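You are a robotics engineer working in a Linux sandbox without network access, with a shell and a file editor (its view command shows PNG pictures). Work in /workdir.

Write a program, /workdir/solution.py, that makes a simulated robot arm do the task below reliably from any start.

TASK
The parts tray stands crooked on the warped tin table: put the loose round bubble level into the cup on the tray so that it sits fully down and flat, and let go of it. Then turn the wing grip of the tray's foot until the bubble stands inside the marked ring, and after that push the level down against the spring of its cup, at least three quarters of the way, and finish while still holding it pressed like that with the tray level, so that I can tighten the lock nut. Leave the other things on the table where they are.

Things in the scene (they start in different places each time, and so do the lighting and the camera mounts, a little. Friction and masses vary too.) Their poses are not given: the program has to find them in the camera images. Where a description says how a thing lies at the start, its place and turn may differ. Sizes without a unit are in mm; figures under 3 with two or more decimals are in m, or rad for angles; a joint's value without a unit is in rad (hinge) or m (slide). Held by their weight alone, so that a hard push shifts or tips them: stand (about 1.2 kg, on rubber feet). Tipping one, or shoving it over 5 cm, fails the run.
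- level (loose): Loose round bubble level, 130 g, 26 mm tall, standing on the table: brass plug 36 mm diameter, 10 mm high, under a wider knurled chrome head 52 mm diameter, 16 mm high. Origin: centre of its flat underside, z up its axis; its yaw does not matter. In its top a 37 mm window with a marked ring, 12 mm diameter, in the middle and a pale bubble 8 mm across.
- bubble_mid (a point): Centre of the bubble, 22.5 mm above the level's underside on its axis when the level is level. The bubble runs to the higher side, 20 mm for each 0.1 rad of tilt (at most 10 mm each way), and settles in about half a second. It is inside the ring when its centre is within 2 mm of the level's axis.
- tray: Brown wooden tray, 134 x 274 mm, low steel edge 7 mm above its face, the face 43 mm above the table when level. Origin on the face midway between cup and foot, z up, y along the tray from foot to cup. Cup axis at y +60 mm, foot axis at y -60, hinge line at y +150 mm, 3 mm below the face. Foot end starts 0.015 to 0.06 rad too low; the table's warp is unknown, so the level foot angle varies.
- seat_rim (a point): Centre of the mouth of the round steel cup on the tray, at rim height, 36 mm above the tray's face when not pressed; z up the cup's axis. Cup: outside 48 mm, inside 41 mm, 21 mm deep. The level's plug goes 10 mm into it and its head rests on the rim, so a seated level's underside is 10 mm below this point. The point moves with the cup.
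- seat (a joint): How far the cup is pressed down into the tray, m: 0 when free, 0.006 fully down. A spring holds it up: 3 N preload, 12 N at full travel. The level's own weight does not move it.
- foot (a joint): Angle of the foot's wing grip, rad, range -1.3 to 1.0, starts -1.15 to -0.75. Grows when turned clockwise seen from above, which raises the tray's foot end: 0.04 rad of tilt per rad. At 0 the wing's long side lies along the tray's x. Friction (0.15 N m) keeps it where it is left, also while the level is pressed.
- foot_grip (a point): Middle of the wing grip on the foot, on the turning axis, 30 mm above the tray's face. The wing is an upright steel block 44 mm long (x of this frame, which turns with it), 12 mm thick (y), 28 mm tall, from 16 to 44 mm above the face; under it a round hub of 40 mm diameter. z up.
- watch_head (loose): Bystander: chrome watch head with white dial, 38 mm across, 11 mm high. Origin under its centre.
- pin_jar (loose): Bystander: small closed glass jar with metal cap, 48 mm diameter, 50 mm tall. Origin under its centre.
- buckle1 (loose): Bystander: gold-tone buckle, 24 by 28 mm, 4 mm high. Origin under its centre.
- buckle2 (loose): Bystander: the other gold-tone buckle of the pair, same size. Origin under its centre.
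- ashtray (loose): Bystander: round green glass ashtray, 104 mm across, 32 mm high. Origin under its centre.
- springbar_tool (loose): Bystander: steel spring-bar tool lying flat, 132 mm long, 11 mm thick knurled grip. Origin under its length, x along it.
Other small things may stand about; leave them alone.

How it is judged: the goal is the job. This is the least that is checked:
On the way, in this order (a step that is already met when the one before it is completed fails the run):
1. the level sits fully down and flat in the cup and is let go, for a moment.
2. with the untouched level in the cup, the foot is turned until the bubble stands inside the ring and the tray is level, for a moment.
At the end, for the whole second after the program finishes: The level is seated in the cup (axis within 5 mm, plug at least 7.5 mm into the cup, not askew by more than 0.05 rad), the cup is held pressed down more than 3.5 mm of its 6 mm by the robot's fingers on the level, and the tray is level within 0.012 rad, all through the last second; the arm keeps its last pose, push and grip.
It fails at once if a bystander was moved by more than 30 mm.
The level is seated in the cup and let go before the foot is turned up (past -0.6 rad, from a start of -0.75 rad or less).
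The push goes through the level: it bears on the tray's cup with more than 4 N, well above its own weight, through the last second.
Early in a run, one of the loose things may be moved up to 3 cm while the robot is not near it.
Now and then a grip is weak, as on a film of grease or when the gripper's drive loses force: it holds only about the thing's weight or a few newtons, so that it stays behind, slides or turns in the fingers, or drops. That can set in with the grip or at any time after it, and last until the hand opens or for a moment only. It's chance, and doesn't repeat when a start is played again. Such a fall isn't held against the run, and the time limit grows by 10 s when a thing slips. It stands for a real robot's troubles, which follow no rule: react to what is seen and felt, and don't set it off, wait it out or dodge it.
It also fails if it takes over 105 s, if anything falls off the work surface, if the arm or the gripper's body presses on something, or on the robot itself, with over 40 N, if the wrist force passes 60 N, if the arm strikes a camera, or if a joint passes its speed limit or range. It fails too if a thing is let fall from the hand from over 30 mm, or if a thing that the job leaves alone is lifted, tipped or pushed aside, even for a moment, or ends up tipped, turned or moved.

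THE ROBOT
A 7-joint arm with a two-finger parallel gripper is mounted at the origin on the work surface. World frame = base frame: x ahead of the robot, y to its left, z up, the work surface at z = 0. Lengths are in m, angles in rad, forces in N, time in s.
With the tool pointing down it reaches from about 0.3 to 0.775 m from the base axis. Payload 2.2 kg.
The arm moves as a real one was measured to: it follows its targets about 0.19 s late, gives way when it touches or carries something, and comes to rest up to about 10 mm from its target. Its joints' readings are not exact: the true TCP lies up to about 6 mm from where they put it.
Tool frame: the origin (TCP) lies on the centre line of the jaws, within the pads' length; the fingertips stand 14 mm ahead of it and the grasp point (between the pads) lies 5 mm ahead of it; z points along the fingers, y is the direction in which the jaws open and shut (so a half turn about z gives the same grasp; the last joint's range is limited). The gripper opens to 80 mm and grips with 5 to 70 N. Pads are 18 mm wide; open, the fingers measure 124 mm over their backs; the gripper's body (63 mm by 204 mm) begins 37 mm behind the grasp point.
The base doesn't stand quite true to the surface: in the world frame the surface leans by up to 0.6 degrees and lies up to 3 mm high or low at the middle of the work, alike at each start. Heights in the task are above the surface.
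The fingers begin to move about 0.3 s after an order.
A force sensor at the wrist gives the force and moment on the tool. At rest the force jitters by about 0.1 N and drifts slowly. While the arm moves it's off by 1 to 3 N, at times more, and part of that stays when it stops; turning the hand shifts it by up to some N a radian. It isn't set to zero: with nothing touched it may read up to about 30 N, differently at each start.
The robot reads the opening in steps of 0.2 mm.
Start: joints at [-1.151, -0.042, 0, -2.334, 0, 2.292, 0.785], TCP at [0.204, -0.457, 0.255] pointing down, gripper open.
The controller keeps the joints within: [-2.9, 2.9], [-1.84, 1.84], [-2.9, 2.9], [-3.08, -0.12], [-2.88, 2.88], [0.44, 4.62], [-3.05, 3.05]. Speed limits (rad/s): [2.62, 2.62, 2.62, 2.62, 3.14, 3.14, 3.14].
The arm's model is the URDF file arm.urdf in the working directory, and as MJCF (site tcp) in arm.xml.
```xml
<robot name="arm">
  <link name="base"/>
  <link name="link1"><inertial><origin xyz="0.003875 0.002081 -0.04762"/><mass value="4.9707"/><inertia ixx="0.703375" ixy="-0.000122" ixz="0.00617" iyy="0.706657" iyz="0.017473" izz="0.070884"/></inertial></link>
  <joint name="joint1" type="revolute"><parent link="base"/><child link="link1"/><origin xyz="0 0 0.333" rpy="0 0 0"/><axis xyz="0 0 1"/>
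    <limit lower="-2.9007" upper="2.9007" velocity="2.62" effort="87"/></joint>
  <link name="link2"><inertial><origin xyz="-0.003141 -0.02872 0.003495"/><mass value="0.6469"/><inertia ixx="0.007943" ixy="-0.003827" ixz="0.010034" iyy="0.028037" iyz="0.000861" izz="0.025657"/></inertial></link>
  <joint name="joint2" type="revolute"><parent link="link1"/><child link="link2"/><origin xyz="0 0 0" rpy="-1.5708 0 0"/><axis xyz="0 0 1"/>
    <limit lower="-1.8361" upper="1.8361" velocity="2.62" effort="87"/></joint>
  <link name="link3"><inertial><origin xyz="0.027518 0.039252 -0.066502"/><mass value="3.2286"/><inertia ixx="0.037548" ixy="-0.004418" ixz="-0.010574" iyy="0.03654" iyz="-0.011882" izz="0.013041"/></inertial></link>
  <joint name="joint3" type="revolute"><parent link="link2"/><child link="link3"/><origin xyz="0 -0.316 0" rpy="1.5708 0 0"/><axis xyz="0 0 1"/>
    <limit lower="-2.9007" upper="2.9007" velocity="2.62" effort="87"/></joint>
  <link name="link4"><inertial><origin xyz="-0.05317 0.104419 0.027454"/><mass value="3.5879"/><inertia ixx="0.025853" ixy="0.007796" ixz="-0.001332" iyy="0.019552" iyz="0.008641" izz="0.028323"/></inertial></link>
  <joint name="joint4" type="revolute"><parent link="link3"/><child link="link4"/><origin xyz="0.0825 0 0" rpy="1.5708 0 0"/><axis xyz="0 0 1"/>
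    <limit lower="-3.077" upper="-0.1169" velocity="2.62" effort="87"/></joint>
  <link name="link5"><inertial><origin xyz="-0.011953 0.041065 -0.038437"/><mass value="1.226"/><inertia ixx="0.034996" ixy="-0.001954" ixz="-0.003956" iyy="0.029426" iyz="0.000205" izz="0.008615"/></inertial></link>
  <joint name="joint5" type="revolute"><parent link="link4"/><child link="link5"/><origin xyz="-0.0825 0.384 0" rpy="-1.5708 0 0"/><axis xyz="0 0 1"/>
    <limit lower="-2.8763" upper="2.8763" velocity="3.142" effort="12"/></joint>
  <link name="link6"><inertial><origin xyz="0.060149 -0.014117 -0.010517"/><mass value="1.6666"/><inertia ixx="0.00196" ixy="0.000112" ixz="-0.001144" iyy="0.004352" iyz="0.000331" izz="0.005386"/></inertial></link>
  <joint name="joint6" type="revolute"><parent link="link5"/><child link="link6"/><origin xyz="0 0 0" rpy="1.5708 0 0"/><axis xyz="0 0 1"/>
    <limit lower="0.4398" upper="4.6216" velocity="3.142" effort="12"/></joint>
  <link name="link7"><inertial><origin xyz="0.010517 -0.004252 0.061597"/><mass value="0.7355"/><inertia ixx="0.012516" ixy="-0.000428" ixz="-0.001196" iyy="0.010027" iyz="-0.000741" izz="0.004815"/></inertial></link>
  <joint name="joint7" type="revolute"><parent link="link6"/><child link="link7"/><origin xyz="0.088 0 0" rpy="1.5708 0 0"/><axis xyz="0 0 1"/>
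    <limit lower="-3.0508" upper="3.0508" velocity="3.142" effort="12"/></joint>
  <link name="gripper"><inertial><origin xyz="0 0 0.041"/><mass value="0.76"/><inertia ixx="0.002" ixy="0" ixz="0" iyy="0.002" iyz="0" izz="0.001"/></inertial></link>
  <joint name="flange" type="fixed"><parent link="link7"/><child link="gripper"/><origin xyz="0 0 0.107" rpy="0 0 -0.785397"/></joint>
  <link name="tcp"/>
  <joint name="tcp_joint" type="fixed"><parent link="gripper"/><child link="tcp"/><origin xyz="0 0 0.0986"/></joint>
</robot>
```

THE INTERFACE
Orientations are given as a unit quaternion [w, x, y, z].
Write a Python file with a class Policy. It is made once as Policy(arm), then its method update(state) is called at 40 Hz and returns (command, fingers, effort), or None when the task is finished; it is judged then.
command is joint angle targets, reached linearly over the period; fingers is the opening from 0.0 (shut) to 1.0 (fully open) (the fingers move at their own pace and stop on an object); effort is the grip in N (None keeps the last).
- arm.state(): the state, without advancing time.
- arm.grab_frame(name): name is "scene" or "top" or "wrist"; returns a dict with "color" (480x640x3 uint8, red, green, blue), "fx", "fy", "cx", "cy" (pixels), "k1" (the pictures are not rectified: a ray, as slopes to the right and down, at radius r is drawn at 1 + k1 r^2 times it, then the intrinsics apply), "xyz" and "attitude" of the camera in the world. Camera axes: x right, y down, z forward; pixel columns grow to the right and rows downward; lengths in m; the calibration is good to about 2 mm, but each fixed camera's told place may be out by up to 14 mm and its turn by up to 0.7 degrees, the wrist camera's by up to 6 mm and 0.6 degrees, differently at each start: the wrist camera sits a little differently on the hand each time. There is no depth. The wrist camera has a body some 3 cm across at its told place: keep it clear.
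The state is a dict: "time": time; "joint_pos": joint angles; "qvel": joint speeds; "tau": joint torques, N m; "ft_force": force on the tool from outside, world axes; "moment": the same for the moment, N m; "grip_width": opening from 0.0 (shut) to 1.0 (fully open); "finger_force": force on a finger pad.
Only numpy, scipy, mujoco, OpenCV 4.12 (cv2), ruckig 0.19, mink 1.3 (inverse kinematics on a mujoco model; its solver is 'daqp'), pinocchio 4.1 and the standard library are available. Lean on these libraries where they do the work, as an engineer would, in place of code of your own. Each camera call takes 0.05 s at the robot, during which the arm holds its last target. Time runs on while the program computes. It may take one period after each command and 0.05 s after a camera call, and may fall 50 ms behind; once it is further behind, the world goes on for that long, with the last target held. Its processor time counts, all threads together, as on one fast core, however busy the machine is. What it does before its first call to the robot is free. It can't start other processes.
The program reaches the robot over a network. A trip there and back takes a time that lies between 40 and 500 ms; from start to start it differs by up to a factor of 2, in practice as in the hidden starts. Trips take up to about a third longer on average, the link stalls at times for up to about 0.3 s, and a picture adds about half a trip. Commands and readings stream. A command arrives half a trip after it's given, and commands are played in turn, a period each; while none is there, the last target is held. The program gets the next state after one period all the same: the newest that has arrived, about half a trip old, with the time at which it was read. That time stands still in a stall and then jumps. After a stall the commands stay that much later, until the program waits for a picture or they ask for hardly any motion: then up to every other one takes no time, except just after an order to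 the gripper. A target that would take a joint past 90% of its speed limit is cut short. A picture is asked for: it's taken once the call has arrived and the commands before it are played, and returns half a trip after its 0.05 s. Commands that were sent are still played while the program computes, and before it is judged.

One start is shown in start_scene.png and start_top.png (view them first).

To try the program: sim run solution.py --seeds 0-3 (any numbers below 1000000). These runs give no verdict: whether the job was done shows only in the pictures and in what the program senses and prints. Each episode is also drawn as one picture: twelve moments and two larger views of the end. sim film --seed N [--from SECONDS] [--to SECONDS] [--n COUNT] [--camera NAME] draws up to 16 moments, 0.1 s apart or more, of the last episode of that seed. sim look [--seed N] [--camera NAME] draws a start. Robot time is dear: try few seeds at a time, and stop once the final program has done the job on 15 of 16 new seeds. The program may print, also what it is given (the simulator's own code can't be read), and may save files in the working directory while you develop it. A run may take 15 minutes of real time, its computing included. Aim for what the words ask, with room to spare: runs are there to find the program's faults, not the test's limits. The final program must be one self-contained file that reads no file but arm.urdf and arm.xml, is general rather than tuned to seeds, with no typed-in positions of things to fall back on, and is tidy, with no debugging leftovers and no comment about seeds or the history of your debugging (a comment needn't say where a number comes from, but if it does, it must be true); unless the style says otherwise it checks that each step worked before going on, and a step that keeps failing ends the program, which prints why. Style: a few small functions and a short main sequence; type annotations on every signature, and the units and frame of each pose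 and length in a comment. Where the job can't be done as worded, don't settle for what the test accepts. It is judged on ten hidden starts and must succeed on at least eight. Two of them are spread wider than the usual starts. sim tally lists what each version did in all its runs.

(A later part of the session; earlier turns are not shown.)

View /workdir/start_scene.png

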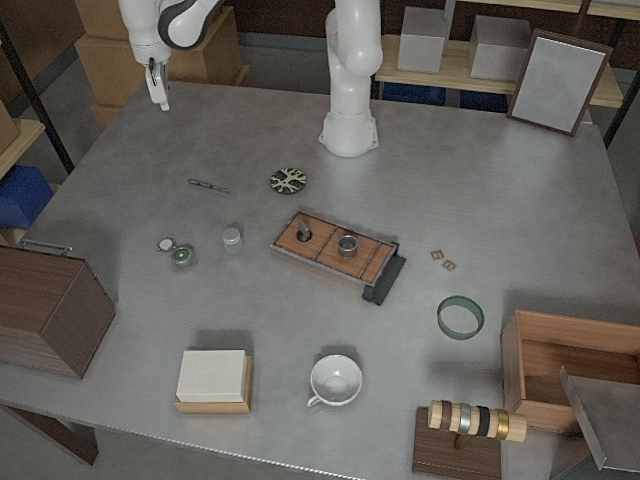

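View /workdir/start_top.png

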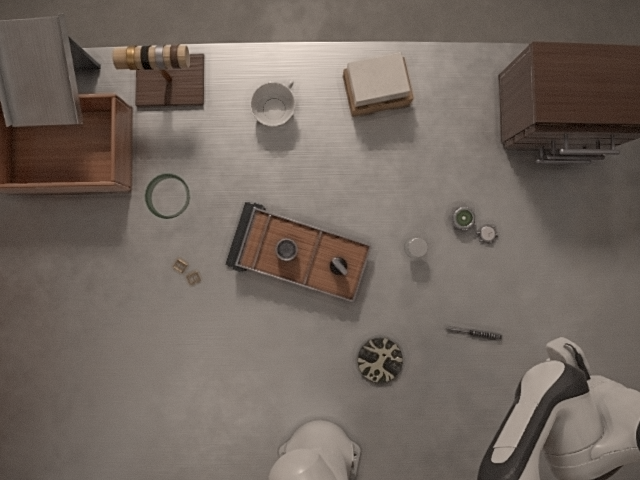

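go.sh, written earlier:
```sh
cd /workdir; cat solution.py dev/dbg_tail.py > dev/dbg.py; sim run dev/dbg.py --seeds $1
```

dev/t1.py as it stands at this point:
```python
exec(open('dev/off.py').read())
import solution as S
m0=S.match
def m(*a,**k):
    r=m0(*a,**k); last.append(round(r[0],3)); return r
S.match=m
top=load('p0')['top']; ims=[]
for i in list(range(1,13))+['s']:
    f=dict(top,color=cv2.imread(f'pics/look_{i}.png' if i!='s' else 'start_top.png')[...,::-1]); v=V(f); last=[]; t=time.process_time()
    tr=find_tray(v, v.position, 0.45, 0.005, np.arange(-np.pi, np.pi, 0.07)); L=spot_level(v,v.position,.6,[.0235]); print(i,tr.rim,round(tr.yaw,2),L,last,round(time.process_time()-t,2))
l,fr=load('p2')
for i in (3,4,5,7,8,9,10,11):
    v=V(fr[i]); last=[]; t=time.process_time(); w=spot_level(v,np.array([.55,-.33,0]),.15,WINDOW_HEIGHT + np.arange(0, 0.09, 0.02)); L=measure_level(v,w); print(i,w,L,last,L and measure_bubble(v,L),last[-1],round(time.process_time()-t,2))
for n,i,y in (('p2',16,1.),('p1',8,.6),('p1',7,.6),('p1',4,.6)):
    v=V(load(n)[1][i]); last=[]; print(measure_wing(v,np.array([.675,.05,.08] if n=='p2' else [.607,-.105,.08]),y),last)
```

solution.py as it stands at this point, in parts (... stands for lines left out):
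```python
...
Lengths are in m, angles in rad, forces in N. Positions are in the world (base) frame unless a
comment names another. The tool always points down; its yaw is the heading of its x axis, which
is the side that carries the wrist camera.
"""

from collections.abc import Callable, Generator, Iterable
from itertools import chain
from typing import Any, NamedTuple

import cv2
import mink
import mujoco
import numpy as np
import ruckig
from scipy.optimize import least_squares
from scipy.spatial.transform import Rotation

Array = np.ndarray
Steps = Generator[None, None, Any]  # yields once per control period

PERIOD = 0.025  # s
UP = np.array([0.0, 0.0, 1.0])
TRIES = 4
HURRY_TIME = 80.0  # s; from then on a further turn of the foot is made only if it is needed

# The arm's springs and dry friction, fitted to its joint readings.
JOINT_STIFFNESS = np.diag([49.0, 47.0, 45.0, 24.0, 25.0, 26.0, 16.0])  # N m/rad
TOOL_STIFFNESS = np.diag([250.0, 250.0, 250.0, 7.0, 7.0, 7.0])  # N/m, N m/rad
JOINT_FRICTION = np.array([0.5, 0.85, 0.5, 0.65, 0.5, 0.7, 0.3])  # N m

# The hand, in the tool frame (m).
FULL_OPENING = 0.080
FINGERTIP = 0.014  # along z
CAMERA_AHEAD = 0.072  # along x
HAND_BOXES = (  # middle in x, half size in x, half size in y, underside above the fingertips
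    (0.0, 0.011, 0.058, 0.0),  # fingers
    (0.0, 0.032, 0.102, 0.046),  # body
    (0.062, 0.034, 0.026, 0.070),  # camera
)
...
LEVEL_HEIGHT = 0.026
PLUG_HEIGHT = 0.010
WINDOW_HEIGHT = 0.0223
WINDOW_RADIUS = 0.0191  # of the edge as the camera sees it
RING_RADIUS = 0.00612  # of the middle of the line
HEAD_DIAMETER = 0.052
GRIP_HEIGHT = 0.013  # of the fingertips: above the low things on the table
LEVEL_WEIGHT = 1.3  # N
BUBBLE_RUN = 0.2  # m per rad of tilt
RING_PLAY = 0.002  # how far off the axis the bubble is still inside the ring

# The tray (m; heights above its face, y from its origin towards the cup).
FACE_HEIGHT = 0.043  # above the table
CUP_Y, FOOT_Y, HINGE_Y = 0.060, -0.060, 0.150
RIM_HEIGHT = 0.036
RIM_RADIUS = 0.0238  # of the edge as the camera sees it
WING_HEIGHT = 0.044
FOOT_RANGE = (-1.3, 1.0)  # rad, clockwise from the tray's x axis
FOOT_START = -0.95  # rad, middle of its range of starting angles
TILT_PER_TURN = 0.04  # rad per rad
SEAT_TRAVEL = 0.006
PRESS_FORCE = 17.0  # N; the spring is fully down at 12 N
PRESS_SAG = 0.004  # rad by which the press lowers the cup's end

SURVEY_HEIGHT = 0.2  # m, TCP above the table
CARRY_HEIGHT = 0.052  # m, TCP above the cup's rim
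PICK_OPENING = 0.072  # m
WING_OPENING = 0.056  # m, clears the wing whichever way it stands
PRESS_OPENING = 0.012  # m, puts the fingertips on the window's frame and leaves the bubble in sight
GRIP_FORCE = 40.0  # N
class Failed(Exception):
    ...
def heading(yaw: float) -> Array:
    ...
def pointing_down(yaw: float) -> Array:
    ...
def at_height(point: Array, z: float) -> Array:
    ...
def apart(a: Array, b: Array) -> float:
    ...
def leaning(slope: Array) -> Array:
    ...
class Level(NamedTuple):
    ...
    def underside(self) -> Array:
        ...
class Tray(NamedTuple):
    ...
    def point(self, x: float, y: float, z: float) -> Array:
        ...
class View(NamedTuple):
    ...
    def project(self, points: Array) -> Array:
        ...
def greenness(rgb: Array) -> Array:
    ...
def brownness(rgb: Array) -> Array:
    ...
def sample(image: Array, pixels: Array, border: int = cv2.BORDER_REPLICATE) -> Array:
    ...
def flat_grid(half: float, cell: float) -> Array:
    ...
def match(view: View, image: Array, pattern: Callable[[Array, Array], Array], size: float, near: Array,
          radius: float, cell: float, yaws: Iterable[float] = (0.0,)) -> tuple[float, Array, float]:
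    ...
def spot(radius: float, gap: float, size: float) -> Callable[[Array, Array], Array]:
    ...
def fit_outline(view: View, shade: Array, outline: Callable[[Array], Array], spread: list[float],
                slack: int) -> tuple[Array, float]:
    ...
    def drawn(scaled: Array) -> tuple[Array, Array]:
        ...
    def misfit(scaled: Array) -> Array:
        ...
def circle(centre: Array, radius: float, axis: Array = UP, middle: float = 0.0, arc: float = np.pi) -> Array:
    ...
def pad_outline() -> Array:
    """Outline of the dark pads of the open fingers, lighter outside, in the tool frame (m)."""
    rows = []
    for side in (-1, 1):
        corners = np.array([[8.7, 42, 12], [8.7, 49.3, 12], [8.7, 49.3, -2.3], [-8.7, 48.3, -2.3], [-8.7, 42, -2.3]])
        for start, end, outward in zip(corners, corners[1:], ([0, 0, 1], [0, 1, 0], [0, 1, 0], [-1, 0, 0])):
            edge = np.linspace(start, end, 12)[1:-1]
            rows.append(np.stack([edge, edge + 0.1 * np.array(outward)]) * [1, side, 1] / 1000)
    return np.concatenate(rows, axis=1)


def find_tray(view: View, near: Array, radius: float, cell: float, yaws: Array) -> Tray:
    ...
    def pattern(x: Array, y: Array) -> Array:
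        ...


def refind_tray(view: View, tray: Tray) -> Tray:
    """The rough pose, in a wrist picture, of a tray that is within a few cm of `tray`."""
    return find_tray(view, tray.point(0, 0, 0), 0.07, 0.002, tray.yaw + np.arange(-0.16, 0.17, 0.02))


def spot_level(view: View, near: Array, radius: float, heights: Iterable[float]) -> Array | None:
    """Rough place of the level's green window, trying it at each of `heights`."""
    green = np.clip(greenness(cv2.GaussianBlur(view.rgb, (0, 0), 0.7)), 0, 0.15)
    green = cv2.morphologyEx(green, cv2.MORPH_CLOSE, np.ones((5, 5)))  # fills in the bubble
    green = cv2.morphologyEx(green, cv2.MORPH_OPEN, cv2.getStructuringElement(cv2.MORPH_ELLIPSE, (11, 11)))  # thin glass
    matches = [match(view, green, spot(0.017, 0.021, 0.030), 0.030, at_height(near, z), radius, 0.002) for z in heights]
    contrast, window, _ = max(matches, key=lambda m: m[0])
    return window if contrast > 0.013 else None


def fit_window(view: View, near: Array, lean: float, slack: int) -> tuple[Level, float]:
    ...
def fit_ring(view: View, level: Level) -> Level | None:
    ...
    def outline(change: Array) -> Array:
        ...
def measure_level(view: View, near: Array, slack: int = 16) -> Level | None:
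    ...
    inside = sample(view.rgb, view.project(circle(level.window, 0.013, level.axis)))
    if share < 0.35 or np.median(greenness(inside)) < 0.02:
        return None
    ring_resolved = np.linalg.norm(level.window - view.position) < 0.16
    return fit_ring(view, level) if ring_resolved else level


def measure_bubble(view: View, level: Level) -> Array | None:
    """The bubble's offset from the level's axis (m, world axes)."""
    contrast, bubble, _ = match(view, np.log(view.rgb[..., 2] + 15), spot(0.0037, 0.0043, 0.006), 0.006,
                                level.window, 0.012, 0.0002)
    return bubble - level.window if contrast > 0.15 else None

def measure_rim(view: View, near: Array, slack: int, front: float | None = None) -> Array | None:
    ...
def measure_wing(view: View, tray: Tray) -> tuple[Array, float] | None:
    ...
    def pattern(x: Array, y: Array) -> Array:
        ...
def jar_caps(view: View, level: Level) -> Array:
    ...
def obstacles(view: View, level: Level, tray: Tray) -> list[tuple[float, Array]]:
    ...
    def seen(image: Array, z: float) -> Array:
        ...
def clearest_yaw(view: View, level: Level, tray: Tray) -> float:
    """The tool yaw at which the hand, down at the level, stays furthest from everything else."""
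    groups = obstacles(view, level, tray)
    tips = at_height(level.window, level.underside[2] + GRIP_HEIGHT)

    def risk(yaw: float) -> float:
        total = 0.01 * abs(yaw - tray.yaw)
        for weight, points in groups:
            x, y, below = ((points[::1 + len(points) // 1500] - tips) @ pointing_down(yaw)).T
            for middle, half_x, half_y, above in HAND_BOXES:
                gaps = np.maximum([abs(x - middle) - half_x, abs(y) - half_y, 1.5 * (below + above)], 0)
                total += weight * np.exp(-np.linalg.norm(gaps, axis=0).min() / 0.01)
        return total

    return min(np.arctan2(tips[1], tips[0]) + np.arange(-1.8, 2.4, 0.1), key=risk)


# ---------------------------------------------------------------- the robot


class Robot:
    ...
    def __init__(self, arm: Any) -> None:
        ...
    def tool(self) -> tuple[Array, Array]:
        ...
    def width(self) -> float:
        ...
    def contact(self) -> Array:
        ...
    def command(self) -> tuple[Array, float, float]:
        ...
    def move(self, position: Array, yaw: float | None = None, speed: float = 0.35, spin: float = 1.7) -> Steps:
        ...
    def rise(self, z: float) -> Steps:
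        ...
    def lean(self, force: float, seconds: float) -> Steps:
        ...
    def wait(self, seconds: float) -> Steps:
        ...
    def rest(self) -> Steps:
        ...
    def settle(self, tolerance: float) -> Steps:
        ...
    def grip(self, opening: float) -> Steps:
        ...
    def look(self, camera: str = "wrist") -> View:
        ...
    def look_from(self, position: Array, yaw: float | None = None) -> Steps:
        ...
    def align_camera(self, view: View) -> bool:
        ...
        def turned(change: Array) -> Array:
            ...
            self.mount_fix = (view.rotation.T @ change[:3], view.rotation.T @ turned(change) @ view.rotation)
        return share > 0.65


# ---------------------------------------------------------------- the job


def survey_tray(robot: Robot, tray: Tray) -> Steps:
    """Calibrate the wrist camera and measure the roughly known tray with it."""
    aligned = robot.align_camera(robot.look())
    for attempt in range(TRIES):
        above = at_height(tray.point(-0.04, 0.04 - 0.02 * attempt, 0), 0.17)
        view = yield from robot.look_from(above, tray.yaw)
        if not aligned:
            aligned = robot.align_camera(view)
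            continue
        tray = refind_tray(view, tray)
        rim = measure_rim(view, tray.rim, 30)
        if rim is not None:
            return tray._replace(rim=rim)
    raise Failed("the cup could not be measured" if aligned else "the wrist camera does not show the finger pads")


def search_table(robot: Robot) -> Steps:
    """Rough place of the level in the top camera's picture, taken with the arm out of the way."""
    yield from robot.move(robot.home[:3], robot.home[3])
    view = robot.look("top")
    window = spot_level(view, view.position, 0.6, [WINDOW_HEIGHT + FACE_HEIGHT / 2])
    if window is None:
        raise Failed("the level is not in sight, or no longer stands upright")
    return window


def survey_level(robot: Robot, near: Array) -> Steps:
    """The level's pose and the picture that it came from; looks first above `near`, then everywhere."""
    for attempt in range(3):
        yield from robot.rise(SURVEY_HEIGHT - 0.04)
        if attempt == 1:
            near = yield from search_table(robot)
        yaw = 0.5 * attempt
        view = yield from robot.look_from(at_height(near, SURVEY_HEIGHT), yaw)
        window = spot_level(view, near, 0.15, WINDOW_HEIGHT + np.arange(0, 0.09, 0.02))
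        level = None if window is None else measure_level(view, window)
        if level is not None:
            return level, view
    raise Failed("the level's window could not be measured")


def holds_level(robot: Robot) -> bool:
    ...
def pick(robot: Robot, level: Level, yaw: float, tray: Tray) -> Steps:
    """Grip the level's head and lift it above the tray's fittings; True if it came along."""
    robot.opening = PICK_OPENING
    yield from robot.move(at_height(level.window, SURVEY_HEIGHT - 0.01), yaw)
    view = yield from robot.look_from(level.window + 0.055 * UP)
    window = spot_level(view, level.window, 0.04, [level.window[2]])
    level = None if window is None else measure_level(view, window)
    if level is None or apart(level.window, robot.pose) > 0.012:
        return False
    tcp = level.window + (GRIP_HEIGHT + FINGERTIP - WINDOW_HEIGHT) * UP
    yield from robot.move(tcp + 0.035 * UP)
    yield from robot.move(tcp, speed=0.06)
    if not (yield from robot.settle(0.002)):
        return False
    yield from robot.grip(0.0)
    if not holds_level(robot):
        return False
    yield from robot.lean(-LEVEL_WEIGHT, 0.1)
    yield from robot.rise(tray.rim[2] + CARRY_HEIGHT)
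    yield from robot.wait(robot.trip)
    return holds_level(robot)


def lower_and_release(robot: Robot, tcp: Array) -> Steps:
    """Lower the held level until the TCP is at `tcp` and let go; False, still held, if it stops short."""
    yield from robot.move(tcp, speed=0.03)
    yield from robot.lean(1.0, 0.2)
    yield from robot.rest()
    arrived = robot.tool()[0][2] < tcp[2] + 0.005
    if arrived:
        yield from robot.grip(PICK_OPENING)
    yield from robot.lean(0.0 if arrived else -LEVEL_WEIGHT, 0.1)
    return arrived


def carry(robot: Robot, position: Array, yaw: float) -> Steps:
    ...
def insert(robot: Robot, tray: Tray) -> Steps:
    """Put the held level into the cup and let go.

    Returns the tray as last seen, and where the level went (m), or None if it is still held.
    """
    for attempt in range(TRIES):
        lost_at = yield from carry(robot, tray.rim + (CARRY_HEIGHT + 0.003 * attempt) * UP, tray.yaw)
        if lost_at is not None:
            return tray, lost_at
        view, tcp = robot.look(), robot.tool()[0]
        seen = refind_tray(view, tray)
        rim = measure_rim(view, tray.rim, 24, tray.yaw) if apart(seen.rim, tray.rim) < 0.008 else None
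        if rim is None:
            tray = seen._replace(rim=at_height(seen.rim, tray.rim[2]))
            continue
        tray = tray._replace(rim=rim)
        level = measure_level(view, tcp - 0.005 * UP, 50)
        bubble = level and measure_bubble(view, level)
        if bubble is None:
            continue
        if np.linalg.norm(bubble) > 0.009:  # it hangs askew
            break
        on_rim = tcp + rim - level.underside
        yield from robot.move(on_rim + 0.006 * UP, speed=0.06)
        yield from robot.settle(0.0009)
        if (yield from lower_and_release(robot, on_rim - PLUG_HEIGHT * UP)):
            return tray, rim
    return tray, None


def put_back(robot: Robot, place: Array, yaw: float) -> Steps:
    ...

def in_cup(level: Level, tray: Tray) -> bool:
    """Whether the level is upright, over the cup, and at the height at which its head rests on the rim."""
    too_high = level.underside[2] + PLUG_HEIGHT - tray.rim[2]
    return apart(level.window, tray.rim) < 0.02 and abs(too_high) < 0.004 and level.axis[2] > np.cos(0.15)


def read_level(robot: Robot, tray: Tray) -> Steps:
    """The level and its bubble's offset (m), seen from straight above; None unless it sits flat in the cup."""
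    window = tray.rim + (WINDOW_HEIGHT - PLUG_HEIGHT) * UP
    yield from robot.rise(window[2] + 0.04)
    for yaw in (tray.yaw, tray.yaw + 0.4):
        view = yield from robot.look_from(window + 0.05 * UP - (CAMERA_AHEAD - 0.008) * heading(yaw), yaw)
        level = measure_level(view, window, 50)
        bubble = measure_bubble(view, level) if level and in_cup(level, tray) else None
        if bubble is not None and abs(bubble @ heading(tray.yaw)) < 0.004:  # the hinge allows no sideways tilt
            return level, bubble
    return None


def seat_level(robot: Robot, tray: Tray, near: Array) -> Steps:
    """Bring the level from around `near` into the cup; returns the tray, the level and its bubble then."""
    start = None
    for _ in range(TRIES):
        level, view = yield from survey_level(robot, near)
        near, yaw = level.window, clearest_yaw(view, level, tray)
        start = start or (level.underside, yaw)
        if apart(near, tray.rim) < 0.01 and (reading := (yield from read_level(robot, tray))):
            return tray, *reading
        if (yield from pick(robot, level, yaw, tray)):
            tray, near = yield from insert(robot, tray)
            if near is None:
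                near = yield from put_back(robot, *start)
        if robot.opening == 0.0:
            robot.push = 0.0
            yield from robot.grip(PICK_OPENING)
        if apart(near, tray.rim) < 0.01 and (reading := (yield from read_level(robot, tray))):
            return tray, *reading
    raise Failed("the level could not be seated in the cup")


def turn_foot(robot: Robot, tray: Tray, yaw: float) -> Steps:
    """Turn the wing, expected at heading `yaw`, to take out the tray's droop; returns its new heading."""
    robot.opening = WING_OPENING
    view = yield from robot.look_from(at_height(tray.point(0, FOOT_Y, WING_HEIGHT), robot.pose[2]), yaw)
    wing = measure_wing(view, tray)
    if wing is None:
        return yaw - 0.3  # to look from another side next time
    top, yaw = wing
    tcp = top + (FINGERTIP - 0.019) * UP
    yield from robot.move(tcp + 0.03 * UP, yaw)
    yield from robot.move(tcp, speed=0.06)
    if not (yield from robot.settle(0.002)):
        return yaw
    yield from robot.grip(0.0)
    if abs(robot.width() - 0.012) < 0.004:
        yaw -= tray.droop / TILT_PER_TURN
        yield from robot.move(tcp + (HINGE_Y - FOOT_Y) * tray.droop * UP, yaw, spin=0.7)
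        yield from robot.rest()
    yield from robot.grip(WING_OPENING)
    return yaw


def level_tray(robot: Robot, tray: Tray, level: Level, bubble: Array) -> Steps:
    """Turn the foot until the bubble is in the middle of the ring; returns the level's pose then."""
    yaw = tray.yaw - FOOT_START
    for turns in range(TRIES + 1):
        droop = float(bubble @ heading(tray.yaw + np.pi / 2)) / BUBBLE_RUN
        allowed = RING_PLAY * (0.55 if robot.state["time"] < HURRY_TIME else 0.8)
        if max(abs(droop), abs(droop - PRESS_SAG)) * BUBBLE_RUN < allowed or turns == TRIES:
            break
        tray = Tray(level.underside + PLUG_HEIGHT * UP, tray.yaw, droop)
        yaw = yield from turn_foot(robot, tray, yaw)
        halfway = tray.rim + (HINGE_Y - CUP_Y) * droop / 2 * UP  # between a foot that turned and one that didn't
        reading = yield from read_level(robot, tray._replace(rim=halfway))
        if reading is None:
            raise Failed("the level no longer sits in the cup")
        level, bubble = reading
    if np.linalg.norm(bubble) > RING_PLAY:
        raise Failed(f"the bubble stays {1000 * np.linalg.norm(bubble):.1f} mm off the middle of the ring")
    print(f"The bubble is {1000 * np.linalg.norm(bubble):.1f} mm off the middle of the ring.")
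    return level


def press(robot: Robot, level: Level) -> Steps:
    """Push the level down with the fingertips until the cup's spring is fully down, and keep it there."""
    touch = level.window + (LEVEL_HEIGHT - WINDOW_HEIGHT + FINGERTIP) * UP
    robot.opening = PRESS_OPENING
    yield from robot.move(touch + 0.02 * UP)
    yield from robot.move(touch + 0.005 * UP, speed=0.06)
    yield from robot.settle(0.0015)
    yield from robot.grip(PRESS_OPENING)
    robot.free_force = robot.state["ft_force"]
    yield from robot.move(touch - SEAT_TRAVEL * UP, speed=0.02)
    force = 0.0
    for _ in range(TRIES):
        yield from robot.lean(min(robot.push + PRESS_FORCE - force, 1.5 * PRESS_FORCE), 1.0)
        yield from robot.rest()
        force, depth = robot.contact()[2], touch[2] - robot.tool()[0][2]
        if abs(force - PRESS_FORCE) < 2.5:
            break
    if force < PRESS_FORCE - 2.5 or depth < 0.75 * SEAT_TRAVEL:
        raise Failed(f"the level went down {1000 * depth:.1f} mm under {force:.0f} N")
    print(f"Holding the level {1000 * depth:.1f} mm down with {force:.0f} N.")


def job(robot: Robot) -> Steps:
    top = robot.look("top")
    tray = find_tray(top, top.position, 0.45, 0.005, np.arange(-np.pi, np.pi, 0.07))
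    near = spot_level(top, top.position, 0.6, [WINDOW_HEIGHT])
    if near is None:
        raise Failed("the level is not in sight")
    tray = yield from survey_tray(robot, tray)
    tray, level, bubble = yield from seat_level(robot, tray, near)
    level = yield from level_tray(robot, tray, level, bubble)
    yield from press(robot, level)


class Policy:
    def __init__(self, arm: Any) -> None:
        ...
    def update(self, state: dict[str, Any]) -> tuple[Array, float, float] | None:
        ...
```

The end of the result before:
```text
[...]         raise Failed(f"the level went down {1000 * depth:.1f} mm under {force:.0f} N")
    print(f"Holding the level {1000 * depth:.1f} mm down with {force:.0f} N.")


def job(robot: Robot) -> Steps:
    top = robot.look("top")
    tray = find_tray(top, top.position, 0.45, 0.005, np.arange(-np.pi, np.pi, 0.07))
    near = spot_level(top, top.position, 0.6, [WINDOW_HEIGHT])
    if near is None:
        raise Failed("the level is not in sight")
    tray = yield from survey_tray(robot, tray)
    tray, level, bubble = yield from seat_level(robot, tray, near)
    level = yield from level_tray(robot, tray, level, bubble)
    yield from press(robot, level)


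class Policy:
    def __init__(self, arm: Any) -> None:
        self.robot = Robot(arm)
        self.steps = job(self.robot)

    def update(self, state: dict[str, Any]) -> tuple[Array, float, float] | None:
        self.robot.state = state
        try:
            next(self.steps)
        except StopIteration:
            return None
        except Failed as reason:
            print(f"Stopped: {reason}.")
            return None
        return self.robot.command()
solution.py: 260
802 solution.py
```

```bash
cd /workdir; python - <<'E'
exec(open('dev/ed.py').read())
import re
rep("return min(np.arctan2(tips[1], tips[0]) + np.arange(-1.8, 2.4, 0.1), key=risk)","return min(np.arctan2(tips[1], tips[0]) + np.arange(-2.0, 3.6, 0.1), key=risk)  # within the last joint's range")
rep("from typing import Any, NamedTuple","from typing import Any, NamedTuple, TypeVar")
rep("Steps = Generator[None, None, Any]  # yields once per control period",'Result = TypeVar("Result")\nSteps = Generator[None, None, Result]  # yields once per control period')
R={'settle':'bool','look_from':'View','survey_tray':'Tray','search_table':'Array','survey_level':'tuple[Level, View]','pick':'bool','lower_and_release':'bool','carry':'Array | None','insert':'tuple[Tray, Array | None]','put_back':'Array','read_level':'tuple[Level, Array] | None','seat_level':'tuple[Tray, Level, Array]','turn_foot':'float','level_tray':'Level'}
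s=re.sub(r"def (\w+)\((.*)\) -> Steps:",lambda m:f"def {m[1]}({m[2]}) -> Steps[{R.get(m[1],'None')}]:",s)
rep("# The arm's springs and dry friction, fitted to its joint readings.","# The arm's springs, and most of its dry friction, as fitted to its torque and angle readings.")
rep('''    green = cv2.morphologyEx(green, cv2.MORPH_OPEN, cv2.getStructuringElement(cv2.MORPH_ELLIPSE, (11, 11)))  # thin glass
''','''    disc = cv2.getStructuringElement(cv2.MORPH_ELLIPSE, (11, 11))
    green = cv2.morphologyEx(green, cv2.MORPH_OPEN, disc)  # drops the ashtray's thin wall
''')
rep('''        if apart(near, tray.rim) < 0.01 and (reading := (yield from read_level(robot, tray))):
            return tray, *reading
    raise Failed''','''        if apart(near, tray.rim) < 0.01 and (reading := (yield from read_level(robot, tray))):
            return tray, *reading
        print("The level is not in the cup; looking for it again.")
    raise Failed''')
rep('''    print(f"The bubble is {1000 * np.linalg.norm(bubble):.1f} mm off the middle of the ring.")''','''    print(f"After {turns} turn(s) the bubble is {1000 * np.linalg.norm(bubble):.1f} mm off the middle of the ring.")''')
rep("WING_HEIGHT = 0.044\n","WING_HEIGHT = 0.044\nWING_THICKNESS = 0.012\nWING_DEPTH = 0.019  # how far the fingertips reach down the wing\n")
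rep("(FINGERTIP - 0.019)","(FINGERTIP - WING_DEPTH)"); rep("robot.width() - 0.012)","robot.width() - WING_THICKNESS)")
rep("    tcp = level.window + (GRIP_HEIGHT + FINGERTIP - WINDOW_HEIGHT) * UP\n","    tcp = level.window + (GRIP_HEIGHT + FINGERTIP - WINDOW_HEIGHT) * UP  # at the grip, world (m)\n")
rep("    tcp = top + (FINGERTIP - WING_DEPTH) * UP\n","    tcp = top + (FINGERTIP - WING_DEPTH) * UP  # at the grip, world (m)\n")
rep("        on_rim = tcp + rim - level.underside\n","        on_rim = tcp + rim - level.underside  # TCP with the plug at the cup's mouth, world (m)\n")
rep("WINDOW_HEIGHT + FINGERTIP) * UP\n    robot.opening","WINDOW_HEIGHT + FINGERTIP) * UP  # TCP at first touch, world (m)\n    robot.opening")
rep("    window = tray.rim + (WINDOW_HEIGHT - PLUG_HEIGHT) * UP\n","    window = tray.rim + (WINDOW_HEIGHT - PLUG_HEIGHT) * UP  # when seated, world (m)\n")
rep("    start = None\n","    start = None  # where the level first stood, world (m), and the yaw of the grip there\n")
rep("        corners = np.array([[8.7","        # mm: along the tip, up the back of the pad, and across its upper end\n        corners = np.array([[8.7")
rep('''def job(robot: Robot) -> Steps[None]:
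''','''def job(robot: Robot) -> Steps[None]:
    """The whole task; raises Failed at a step that keeps going wrong."""
''')
save()
E
awk 'length>120{print FILENAME": "FNR}' solution.py; python -c "import solution"; bash dev/go.sh 110 | grep -v -e 'grip ->' -e jar_caps; python dev/t4.py 20 21; sed -n 1,130p solution.py
```

View /tmp/a.png

```text
seed 110: ran (51.76 s, 1.23 s of it while the program computed)
  peaks (forces smoothed over 0.04 s; joint_speed as a share of its limit): {'wrist_N': 19.92, 'joint_speed': 0.65}
  printed:
      0.3 find_tray T[542.3 230.2  79. ] yaw 0.01 droop 0.000 [0.867]
      0.3 spot_level [ 678.8 -142.8   22.3] [0.064]
      1.0 align [-1.1 -6.8  2.7] [0.88] trip 0.25
      4.7 find_tray T[569.9 230.2  79. ] yaw 0.05 droop 0.000 [0.716]
      4.7 measure_rim [572.6 229.4  79.3] [1.0]
      7.5 spot_level [ 710.8 -144.8   22.3] [0.085, 0.081, 0.071, 0.059, 0.047]
      7.5 measure_level L[ 710.1 -145.1   21.6] ax[-0. -0.] [1.0]
      7.5 clearest_yaw 3.298 []
     12.4 spot_level [ 708.1 -147.1   21.6] [0.031]
     12.4 measure_level L[ 706.8 -145.3   23.2] ax[ 0. -0.] [0.94, 1.0]
     14.4 settle -> True tcp [ 706.3 -144.9   29.5] err [-0.6  0.4  1.6] F [-0.1  0.1  0.1] w 72.1
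     16.8 pick -> True tcp [ 712.4 -146.1  136.4] err [ 5.5 -0.8  5.1] F [-0.   0.5 -0. ] w 50.4
     20.5 find_tray T[558.6 207.4  79. ] yaw 0.05 droop 0.000 [0.467]
     22.4 find_tray T[559.8 207.5  79. ] yaw 0.03 droop 0.000 [0.585]
     22.4 measure_rim [560.3 206.4  79.3] [0.85]
     22.4 measure_level L[562.  205.6 129. ] ax[0. 0.] [0.69, 0.74, 0.78]
     22.4 measure_bubble [-2.8 -1.8  0. ] [0.776]
     25.6 settle -> True tcp [560.5 207.  113.4] err [ 0.3  0.7 -0.3] F [-0.1 -0.   0.2] w 50.4
     28.3 lower_and_release -> True tcp [558.1 206.2  96.1] err [-2.1 -0.2 -1.6] F [ 0.4 -0.2  1.3] w 72.1
     28.3 insert -> (T[560.3 206.4  79.3] yaw 0.05 droop 0.000, [560.3 206.4  79.3]) tcp [558.1 206.2  96.1] err [-2.1 -0.2 -1.6] F [ 0.4 -0.2  1.3] w 72.1
     30.6 measure_level L[558.4 207.8  92.6] ax[-0. -0.] [1.0, 0.82]
     30.6 measure_bubble [0.  7.6 0. ] [0.696]
     33.1 measure_wing ([561.6  88.5  83.7], 0.808) [0.416, 0.425]
     35.3 settle -> True tcp [560.5  88.4  78.9] err [-1.1 -0.1  0.1] F [ 0.2 -0.3 -0. ] w 56.0
     40.3 turn_foot -> -0.140 tcp [561.3  88.   86.4] err [-0.3 -0.5 -0.3] F [ 0.4 -0.6  0.1] w 56.0
     43.0 measure_level L[558.3 210.8  95.9] ax[-0.  0.] [1.0, 1.0]
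     43.0 measure_bubble [0.2 0.8 0. ] [0.763]
    After 1 turn(s) the bubble is 0.8 mm off the middle of the ring.
     45.5 settle -> True tcp [558.2 210.3 119.7] err [-0.  -0.5  1.1] F [0.2 0.4 0. ] w 12.1
    Holding the level 8.0 mm down with 18 N.
     50.0 press -> None tcp [558.1 210.5 105.6] err [-0.2 -0.3 -2. ] F [-0.8  0.2 18.5] w 12.1
    data/run_17992209271.pkl
seed 110 drawn, picture: /workdir/pics/film_24_110.png
1 run
"""Seat the bubble level in the tray's cup, level the tray with its foot, and hold the level pressed.

Lengths are in m, angles in rad, forces in N. Positions are in the world (base) frame unless a
comment names another. The tool always points down; its yaw is the heading of its x axis, which
is the side that carries the wrist camera.
"""

from collections.abc import Callable, Generator, Iterable
from itertools import chain
from typing import Any, NamedTuple, TypeVar

import cv2
import mink
import mujoco
import numpy as np
import ruckig
from scipy.optimize import least_squares
from scipy.spatial.transform import Rotation

Array = np.ndarray
Result = TypeVar("Result")
Steps = Generator[None, None, Result]  # yields once per control period

PERIOD = 0.025  # s
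UP = np.array([0.0, 0.0, 1.0])
TRIES = 4
HURRY_TIME = 80.0  # s; from then on a further turn of the foot is made only if it is needed

# The arm's springs, and most of its dry friction, as fitted to its torque and angle readings.
JOINT_STIFFNESS = np.diag([49.0, 47.0, 45.0, 24.0, 25.0, 26.0, 16.0])  # N m/rad
TOOL_STIFFNESS = np.diag([250.0, 250.0, 250.0, 7.0, 7.0, 7.0])  # N/m, N m/rad
JOINT_FRICTION = np.array([0.5, 0.85, 0.5, 0.65, 0.5, 0.7, 0.3])  # N m

# The hand, in the tool frame (m).
FULL_OPENING = 0.080
FINGERTIP = 0.014  # along z
CAMERA_AHEAD = 0.072  # along x
HAND_BOXES = (  # middle in x, half size in x, half size in y, underside above the fingertips
    (0.0, 0.011, 0.058, 0.0),  # fingers
    (0.0, 0.032, 0.102, 0.046),  # body
    (0.062, 0.034, 0.026, 0.070),  # camera
)

# The level (m; heights above its underside).
LEVEL_HEIGHT = 0.026
PLUG_HEIGHT = 0.010
WINDOW_HEIGHT = 0.0223
WINDOW_RADIUS = 0.0191  # of the edge as the camera sees it
RING_RADIUS = 0.00612  # of the middle of the line
HEAD_DIAMETER = 0.052
GRIP_HEIGHT = 0.013  # of the fingertips: above the low things on the table
LEVEL_WEIGHT = 1.3  # N
BUBBLE_RUN = 0.2  # m per rad of tilt
RING_PLAY = 0.002  # how far off the axis the bubble is still inside the ring

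# The tray (m; heights above its face, y from its origin towards the cup).
FACE_HEIGHT = 0.043  # above the table
CUP_Y, FOOT_Y, HINGE_Y = 0.060, -0.060, 0.150
RIM_HEIGHT = 0.036
RIM_RADIUS = 0.0238  # of the edge as the camera sees it
WING_HEIGHT = 0.044
WING_THICKNESS = 0.012
WING_DEPTH = 0.019  # how far the fingertips reach down the wing
FOOT_RANGE = (-1.3, 1.0)  # rad, clockwise from the tray's x axis
FOOT_START = -0.95  # rad, middle of its range of starting angles
TILT_PER_TURN = 0.04  # rad per rad
SEAT_TRAVEL = 0.006
PRESS_FORCE = 17.0  # N; the spring is fully down at 12 N
PRESS_SAG = 0.004  # rad by which the press lowers the cup's end

SURVEY_HEIGHT = 0.2  # m, TCP above the table
CARRY_HEIGHT = 0.052  # m, TCP above the cup's rim
PICK_OPENING = 0.072  # m
WING_OPENING = 0.056  # m, clears the wing whichever way it stands
PRESS_OPENING = 0.012  # m, puts the fingertips on the window's frame and leaves the bubble in sight
GRIP_FORCE = 40.0  # N


class Failed(Exception):
    """A step that did not work; the message says why."""


def heading(yaw: float) -> Array:
    return np.array([np.cos(yaw), np.sin(yaw), 0.0])


def pointing_down(yaw: float) -> Array:
    """Rotation from the tool frame to the world."""
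    return np.column_stack([heading(yaw), heading(yaw - np.pi / 2), -UP])


def at_height(point: Array, z: float) -> Array:
    return np.array([point[0], point[1], z])


def apart(a: Array, b: Array) -> float:
    """Horizontal distance between two points."""
    return float(np.hypot(a[0] - b[0], a[1] - b[1]))


def leaning(slope: Array) -> Array:
    """Unit vector that leans from the vertical by `slope` towards x and y."""
    return np.array([slope[0], slope[1], 1.0]) / np.sqrt(1 + slope[0] ** 2 + slope[1] ** 2)


class Level(NamedTuple):
    window: Array  # centre of the window, world (m)
    axis: Array  # unit vector up its axis, world

    @property
    def underside(self) -> Array:
        return self.window - WINDOW_HEIGHT * self.axis


class Tray(NamedTuple):
    rim: Array  # centre of the cup's mouth, world (m)
    yaw: float  # heading of the tray's x axis (rad)
    droop: float = 0.0  # how far the foot end is too low (rad)

    def point(self, x: float, y: float, z: float) -> Array:
        """World position of a point given in the tray's frame (m)."""
        turn = Rotation.from_euler("xz", [self.droop, self.yaw])
        return self.rim + turn.apply([x, y - CUP_Y, z - RIM_HEIGHT])


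# ---------------------------------------------------------------- pictures


class View(NamedTuple):
    rgb: Array
```

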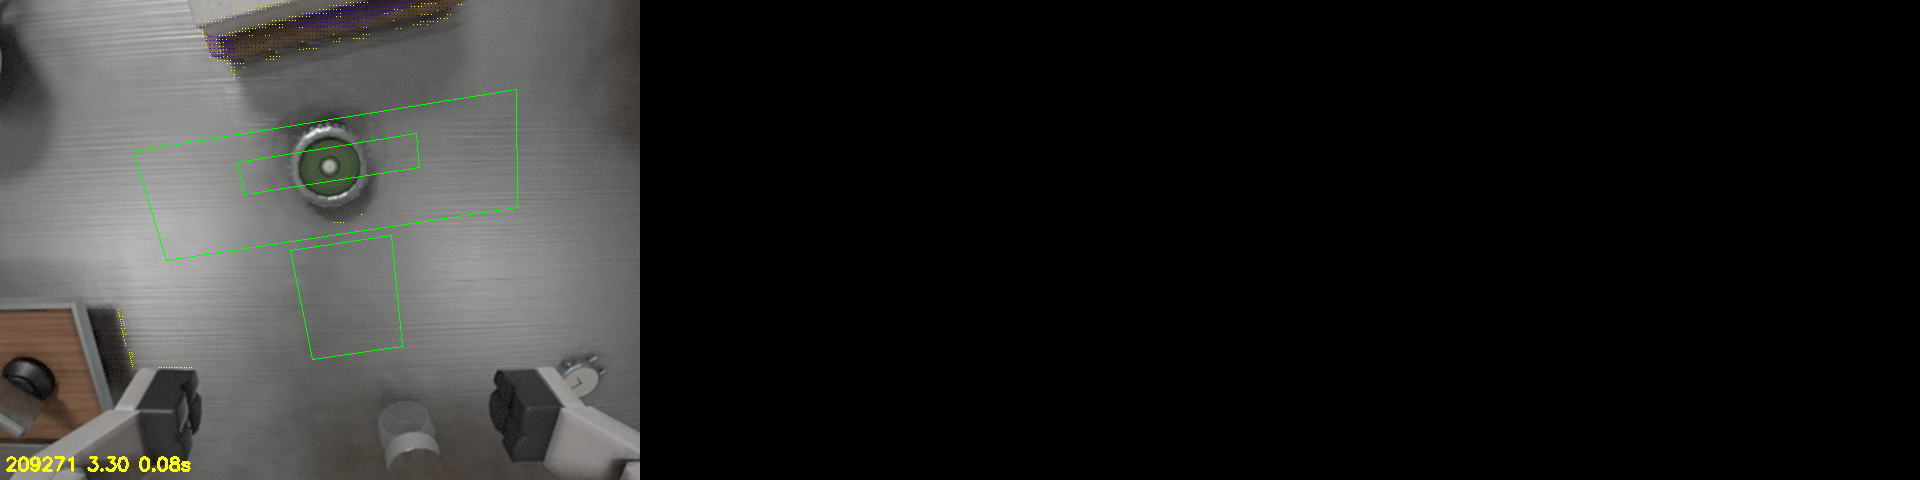

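```bash
cd /workdir; python - <<'E'
exec(open('dev/ed.py').read())
rep('''print(f"Holding the level {1000 * depth:.1f} mm down with {force:.0f} N.")''','''print(f"Holding the level pressed with {force:.0f} N; the fingertips went down {1000 * depth:.1f} mm.")''')
rep('''f"the level went down {1000''','''f"the fingertips went down {1000''')
save()
E
md5sum solution.py; sim run solution.py --seeds 5000-5007
```

```text
8c1cafe4f860f7de5e8931ca2d18a60f  solution.py
seed 5000: ran (46.16 s, 1.03 s of it while the program computed)
  peaks (forces smoothed over 0.04 s; joint_speed as a share of its limit): {'wrist_N': 20.01, 'joint_speed': 0.57}
  printed:
    After 1 turn(s) the bubble is 0.7 mm off the middle of the ring.
    Holding the level pressed with 19 N; the fingertips went down 7.3 mm.
seed 5001: ran (47.38 s, 1.08 s of it while the program computed)
  peaks (forces smoothed over 0.04 s; joint_speed as a share of its limit): {'wrist_N': 21.73, 'joint_speed': 0.58}
  printed:
    After 1 turn(s) the bubble is 0.8 mm off the middle of the ring.
    Holding the level pressed with 18 N; the fingertips went down 7.5 mm.
seed 5002: ran (58.9 s, 1.25 s of it while the program computed)
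  peaks (forces smoothed over 0.04 s; joint_speed as a share of its limit): {'wrist_N': 21.32, 'joint_speed': 0.54}
  printed:
    The level is not in the cup; looking for it again.
    After 1 turn(s) the bubble is 0.9 mm off the middle of the ring.
    Holding the level pressed with 19 N; the fingertips went down 7.2 mm.
seed 5003: ran (48.58 s, 1.11 s of it while the program computed)
  peaks (forces smoothed over 0.04 s; joint_speed as a share of its limit): {'wrist_N': 21.8, 'joint_speed': 0.54}
  printed:
    After 1 turn(s) the bubble is 0.7 mm off the middle of the ring.
    Holding the level pressed with 19 N; the fingertips went down 7.1 mm.
seed 5004: ran (44.8 s, 1.08 s of it while the program computed)
  peaks (forces smoothed over 0.04 s; joint_speed as a share of its limit): {'wrist_N': 19.15, 'joint_speed': 0.55}
  printed:
    After 1 turn(s) the bubble is 0.8 mm off the middle of the ring.
    Holding the level pressed with 19 N; the fingertips went down 7.3 mm.
seed 5005: ran (44.68 s, 1.0 s of it while the program computed)
  peaks (forces smoothed over 0.04 s; joint_speed as a share of its limit): {'wrist_N': 17.53, 'joint_speed': 0.59}
  printed:
    After 1 turn(s) the bubble is 0.4 mm off the middle of the ring.
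    Holding the level pressed with 17 N; the fingertips went down 8.6 mm.
seed 5006: ran (45.11 s, 0.94 s of it while the program computed)
  peaks (forces smoothed over 0.04 s; joint_speed as a share of its limit): {'wrist_N': 19.48, 'joint_speed': 0.55}
  printed:
    After 1 turn(s) the bubble is 0.8 mm off the middle of the ring.
    Holding the level pressed with 19 N; the fingertips went down 7.0 mm.
seed 5007: ran (60.27 s, 1.02 s of it while the program computed)
  peaks (forces smoothed over 0.04 s; joint_speed as a share of its limit): {'wrist_N': 21.25, 'joint_speed': 0.54}
  printed:
    After 2 turn(s) the bubble is 0.4 mm off the middle of the ring.
    Holding the level pressed with 18 N; the fingertips went down 7.9 mm.
seed 5000 drawn, picture: /workdir/pics/film_32_5000.png
seed 5001 drawn, picture: /workdir/pics/film_32_5001.png
seed 5002 drawn, picture: /workdir/pics/film_32_5002.png
seed 5003 drawn, picture: /workdir/pics/film_32_5003.png
seed 5004 drawn, picture: /workdir/pics/film_32_5004.png
seed 5005 drawn, picture: /workdir/pics/film_32_5005.png
seed 5006 drawn, picture: /workdir/pics/film_32_5006.png
seed 5007 drawn, picture: /workdir/pics/film_32_5007.png
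8 run
```

```bash
cd /workdir; sim run solution.py --seeds 5008-5015; sim film --seed 5002 --from 12 --to 24 --n 12 --camera wrist
```

View /workdir/pics/film_32_5002.png

```text
seed 5008: ran (55.98 s, 1.14 s of it while the program computed)
  peaks (forces smoothed over 0.04 s; joint_speed as a share of its limit): {'wrist_N': 19.92, 'joint_speed': 0.54}
  printed:
    After 2 turn(s) the bubble is 0.7 mm off the middle of the ring.
    Holding the level pressed with 19 N; the fingertips went down 9.3 mm.
seed 5009: ran (49.33 s, 0.82 s of it while the program computed)
  peaks (forces smoothed over 0.04 s; joint_speed as a share of its limit): {'wrist_N': 21.06, 'joint_speed': 0.56}
  printed:
    After 1 turn(s) the bubble is 1.0 mm off the middle of the ring.
    Holding the level pressed with 17 N; the fingertips went down 6.6 mm.
seed 5010: ran (45.48 s, 0.88 s of it while the program computed)
  peaks (forces smoothed over 0.04 s; joint_speed as a share of its limit): {'wrist_N': 21.12, 'joint_speed': 0.65}
  printed:
    After 1 turn(s) the bubble is 0.4 mm off the middle of the ring.
    Holding the level pressed with 19 N; the fingertips went down 7.4 mm.
seed 5011: ran (45.93 s, 0.88 s of it while the program computed)
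  peaks (forces smoothed over 0.04 s; joint_speed as a share of its limit): {'wrist_N': 19.45, 'joint_speed': 0.58}
  printed:
    After 1 turn(s) the bubble is 0.9 mm off the middle of the ring.
    Holding the level pressed with 19 N; the fingertips went down 7.6 mm.
seed 5012: ran (47.33 s, 0.93 s of it while the program computed)
  peaks (forces smoothed over 0.04 s; joint_speed as a share of its limit): {'wrist_N': 20.54, 'joint_speed': 0.55}
  printed:
    After 1 turn(s) the bubble is 0.9 mm off the middle of the ring.
    Holding the level pressed with 19 N; the fingertips went down 7.3 mm.
seed 5013: ran (47.47 s, 1.08 s of it while the program computed)
  peaks (forces smoothed over 0.04 s; joint_speed as a share of its limit): {'wrist_N': 20.64, 'joint_speed': 0.66}
  printed:
    After 1 turn(s) the bubble is 1.2 mm off the middle of the ring.
    Holding the level pressed with 19 N; the fingertips went down 7.1 mm.
seed 5014: ran (52.5 s, 1.07 s of it while the program computed)
  peaks (forces smoothed over 0.04 s; joint_speed as a share of its limit): {'wrist_N': 19.73, 'joint_speed': 0.55}
  printed:
    The level is not in the cup; looking for it again.
    After 1 turn(s) the bubble is 0.7 mm off the middle of the ring.
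    Holding the level pressed with 19 N; the fingertips went down 8.2 mm.
seed 5015: ran (49.61 s, 1.08 s of it while the program computed)
  peaks (forces smoothed over 0.04 s; joint_speed as a share of its limit): {'wrist_N': 20.54, 'joint_speed': 0.68}
  printed:
    After 1 turn(s) the bubble is 0.8 mm off the middle of the ring.
    Holding the level pressed with 19 N; the fingertips went down 7.8 mm.
seed 5008 drawn, picture: /workdir/pics/film_40_5008.png
seed 5009 drawn, picture: /workdir/pics/film_40_5009.png
seed 5010 drawn, picture: /workdir/pics/film_40_5010.png
seed 5011 drawn, picture: /workdir/pics/film_40_5011.png
seed 5012 drawn, picture: /workdir/pics/film_40_5012.png
seed 5013 drawn, picture: /workdir/pics/film_40_5013.png
seed 5014 drawn, picture: /workdir/pics/film_40_5014.png
seed 5015 drawn, picture: /workdir/pics/film_40_5015.png
8 run
picture: /workdir/pics/part_1_5002.png
```

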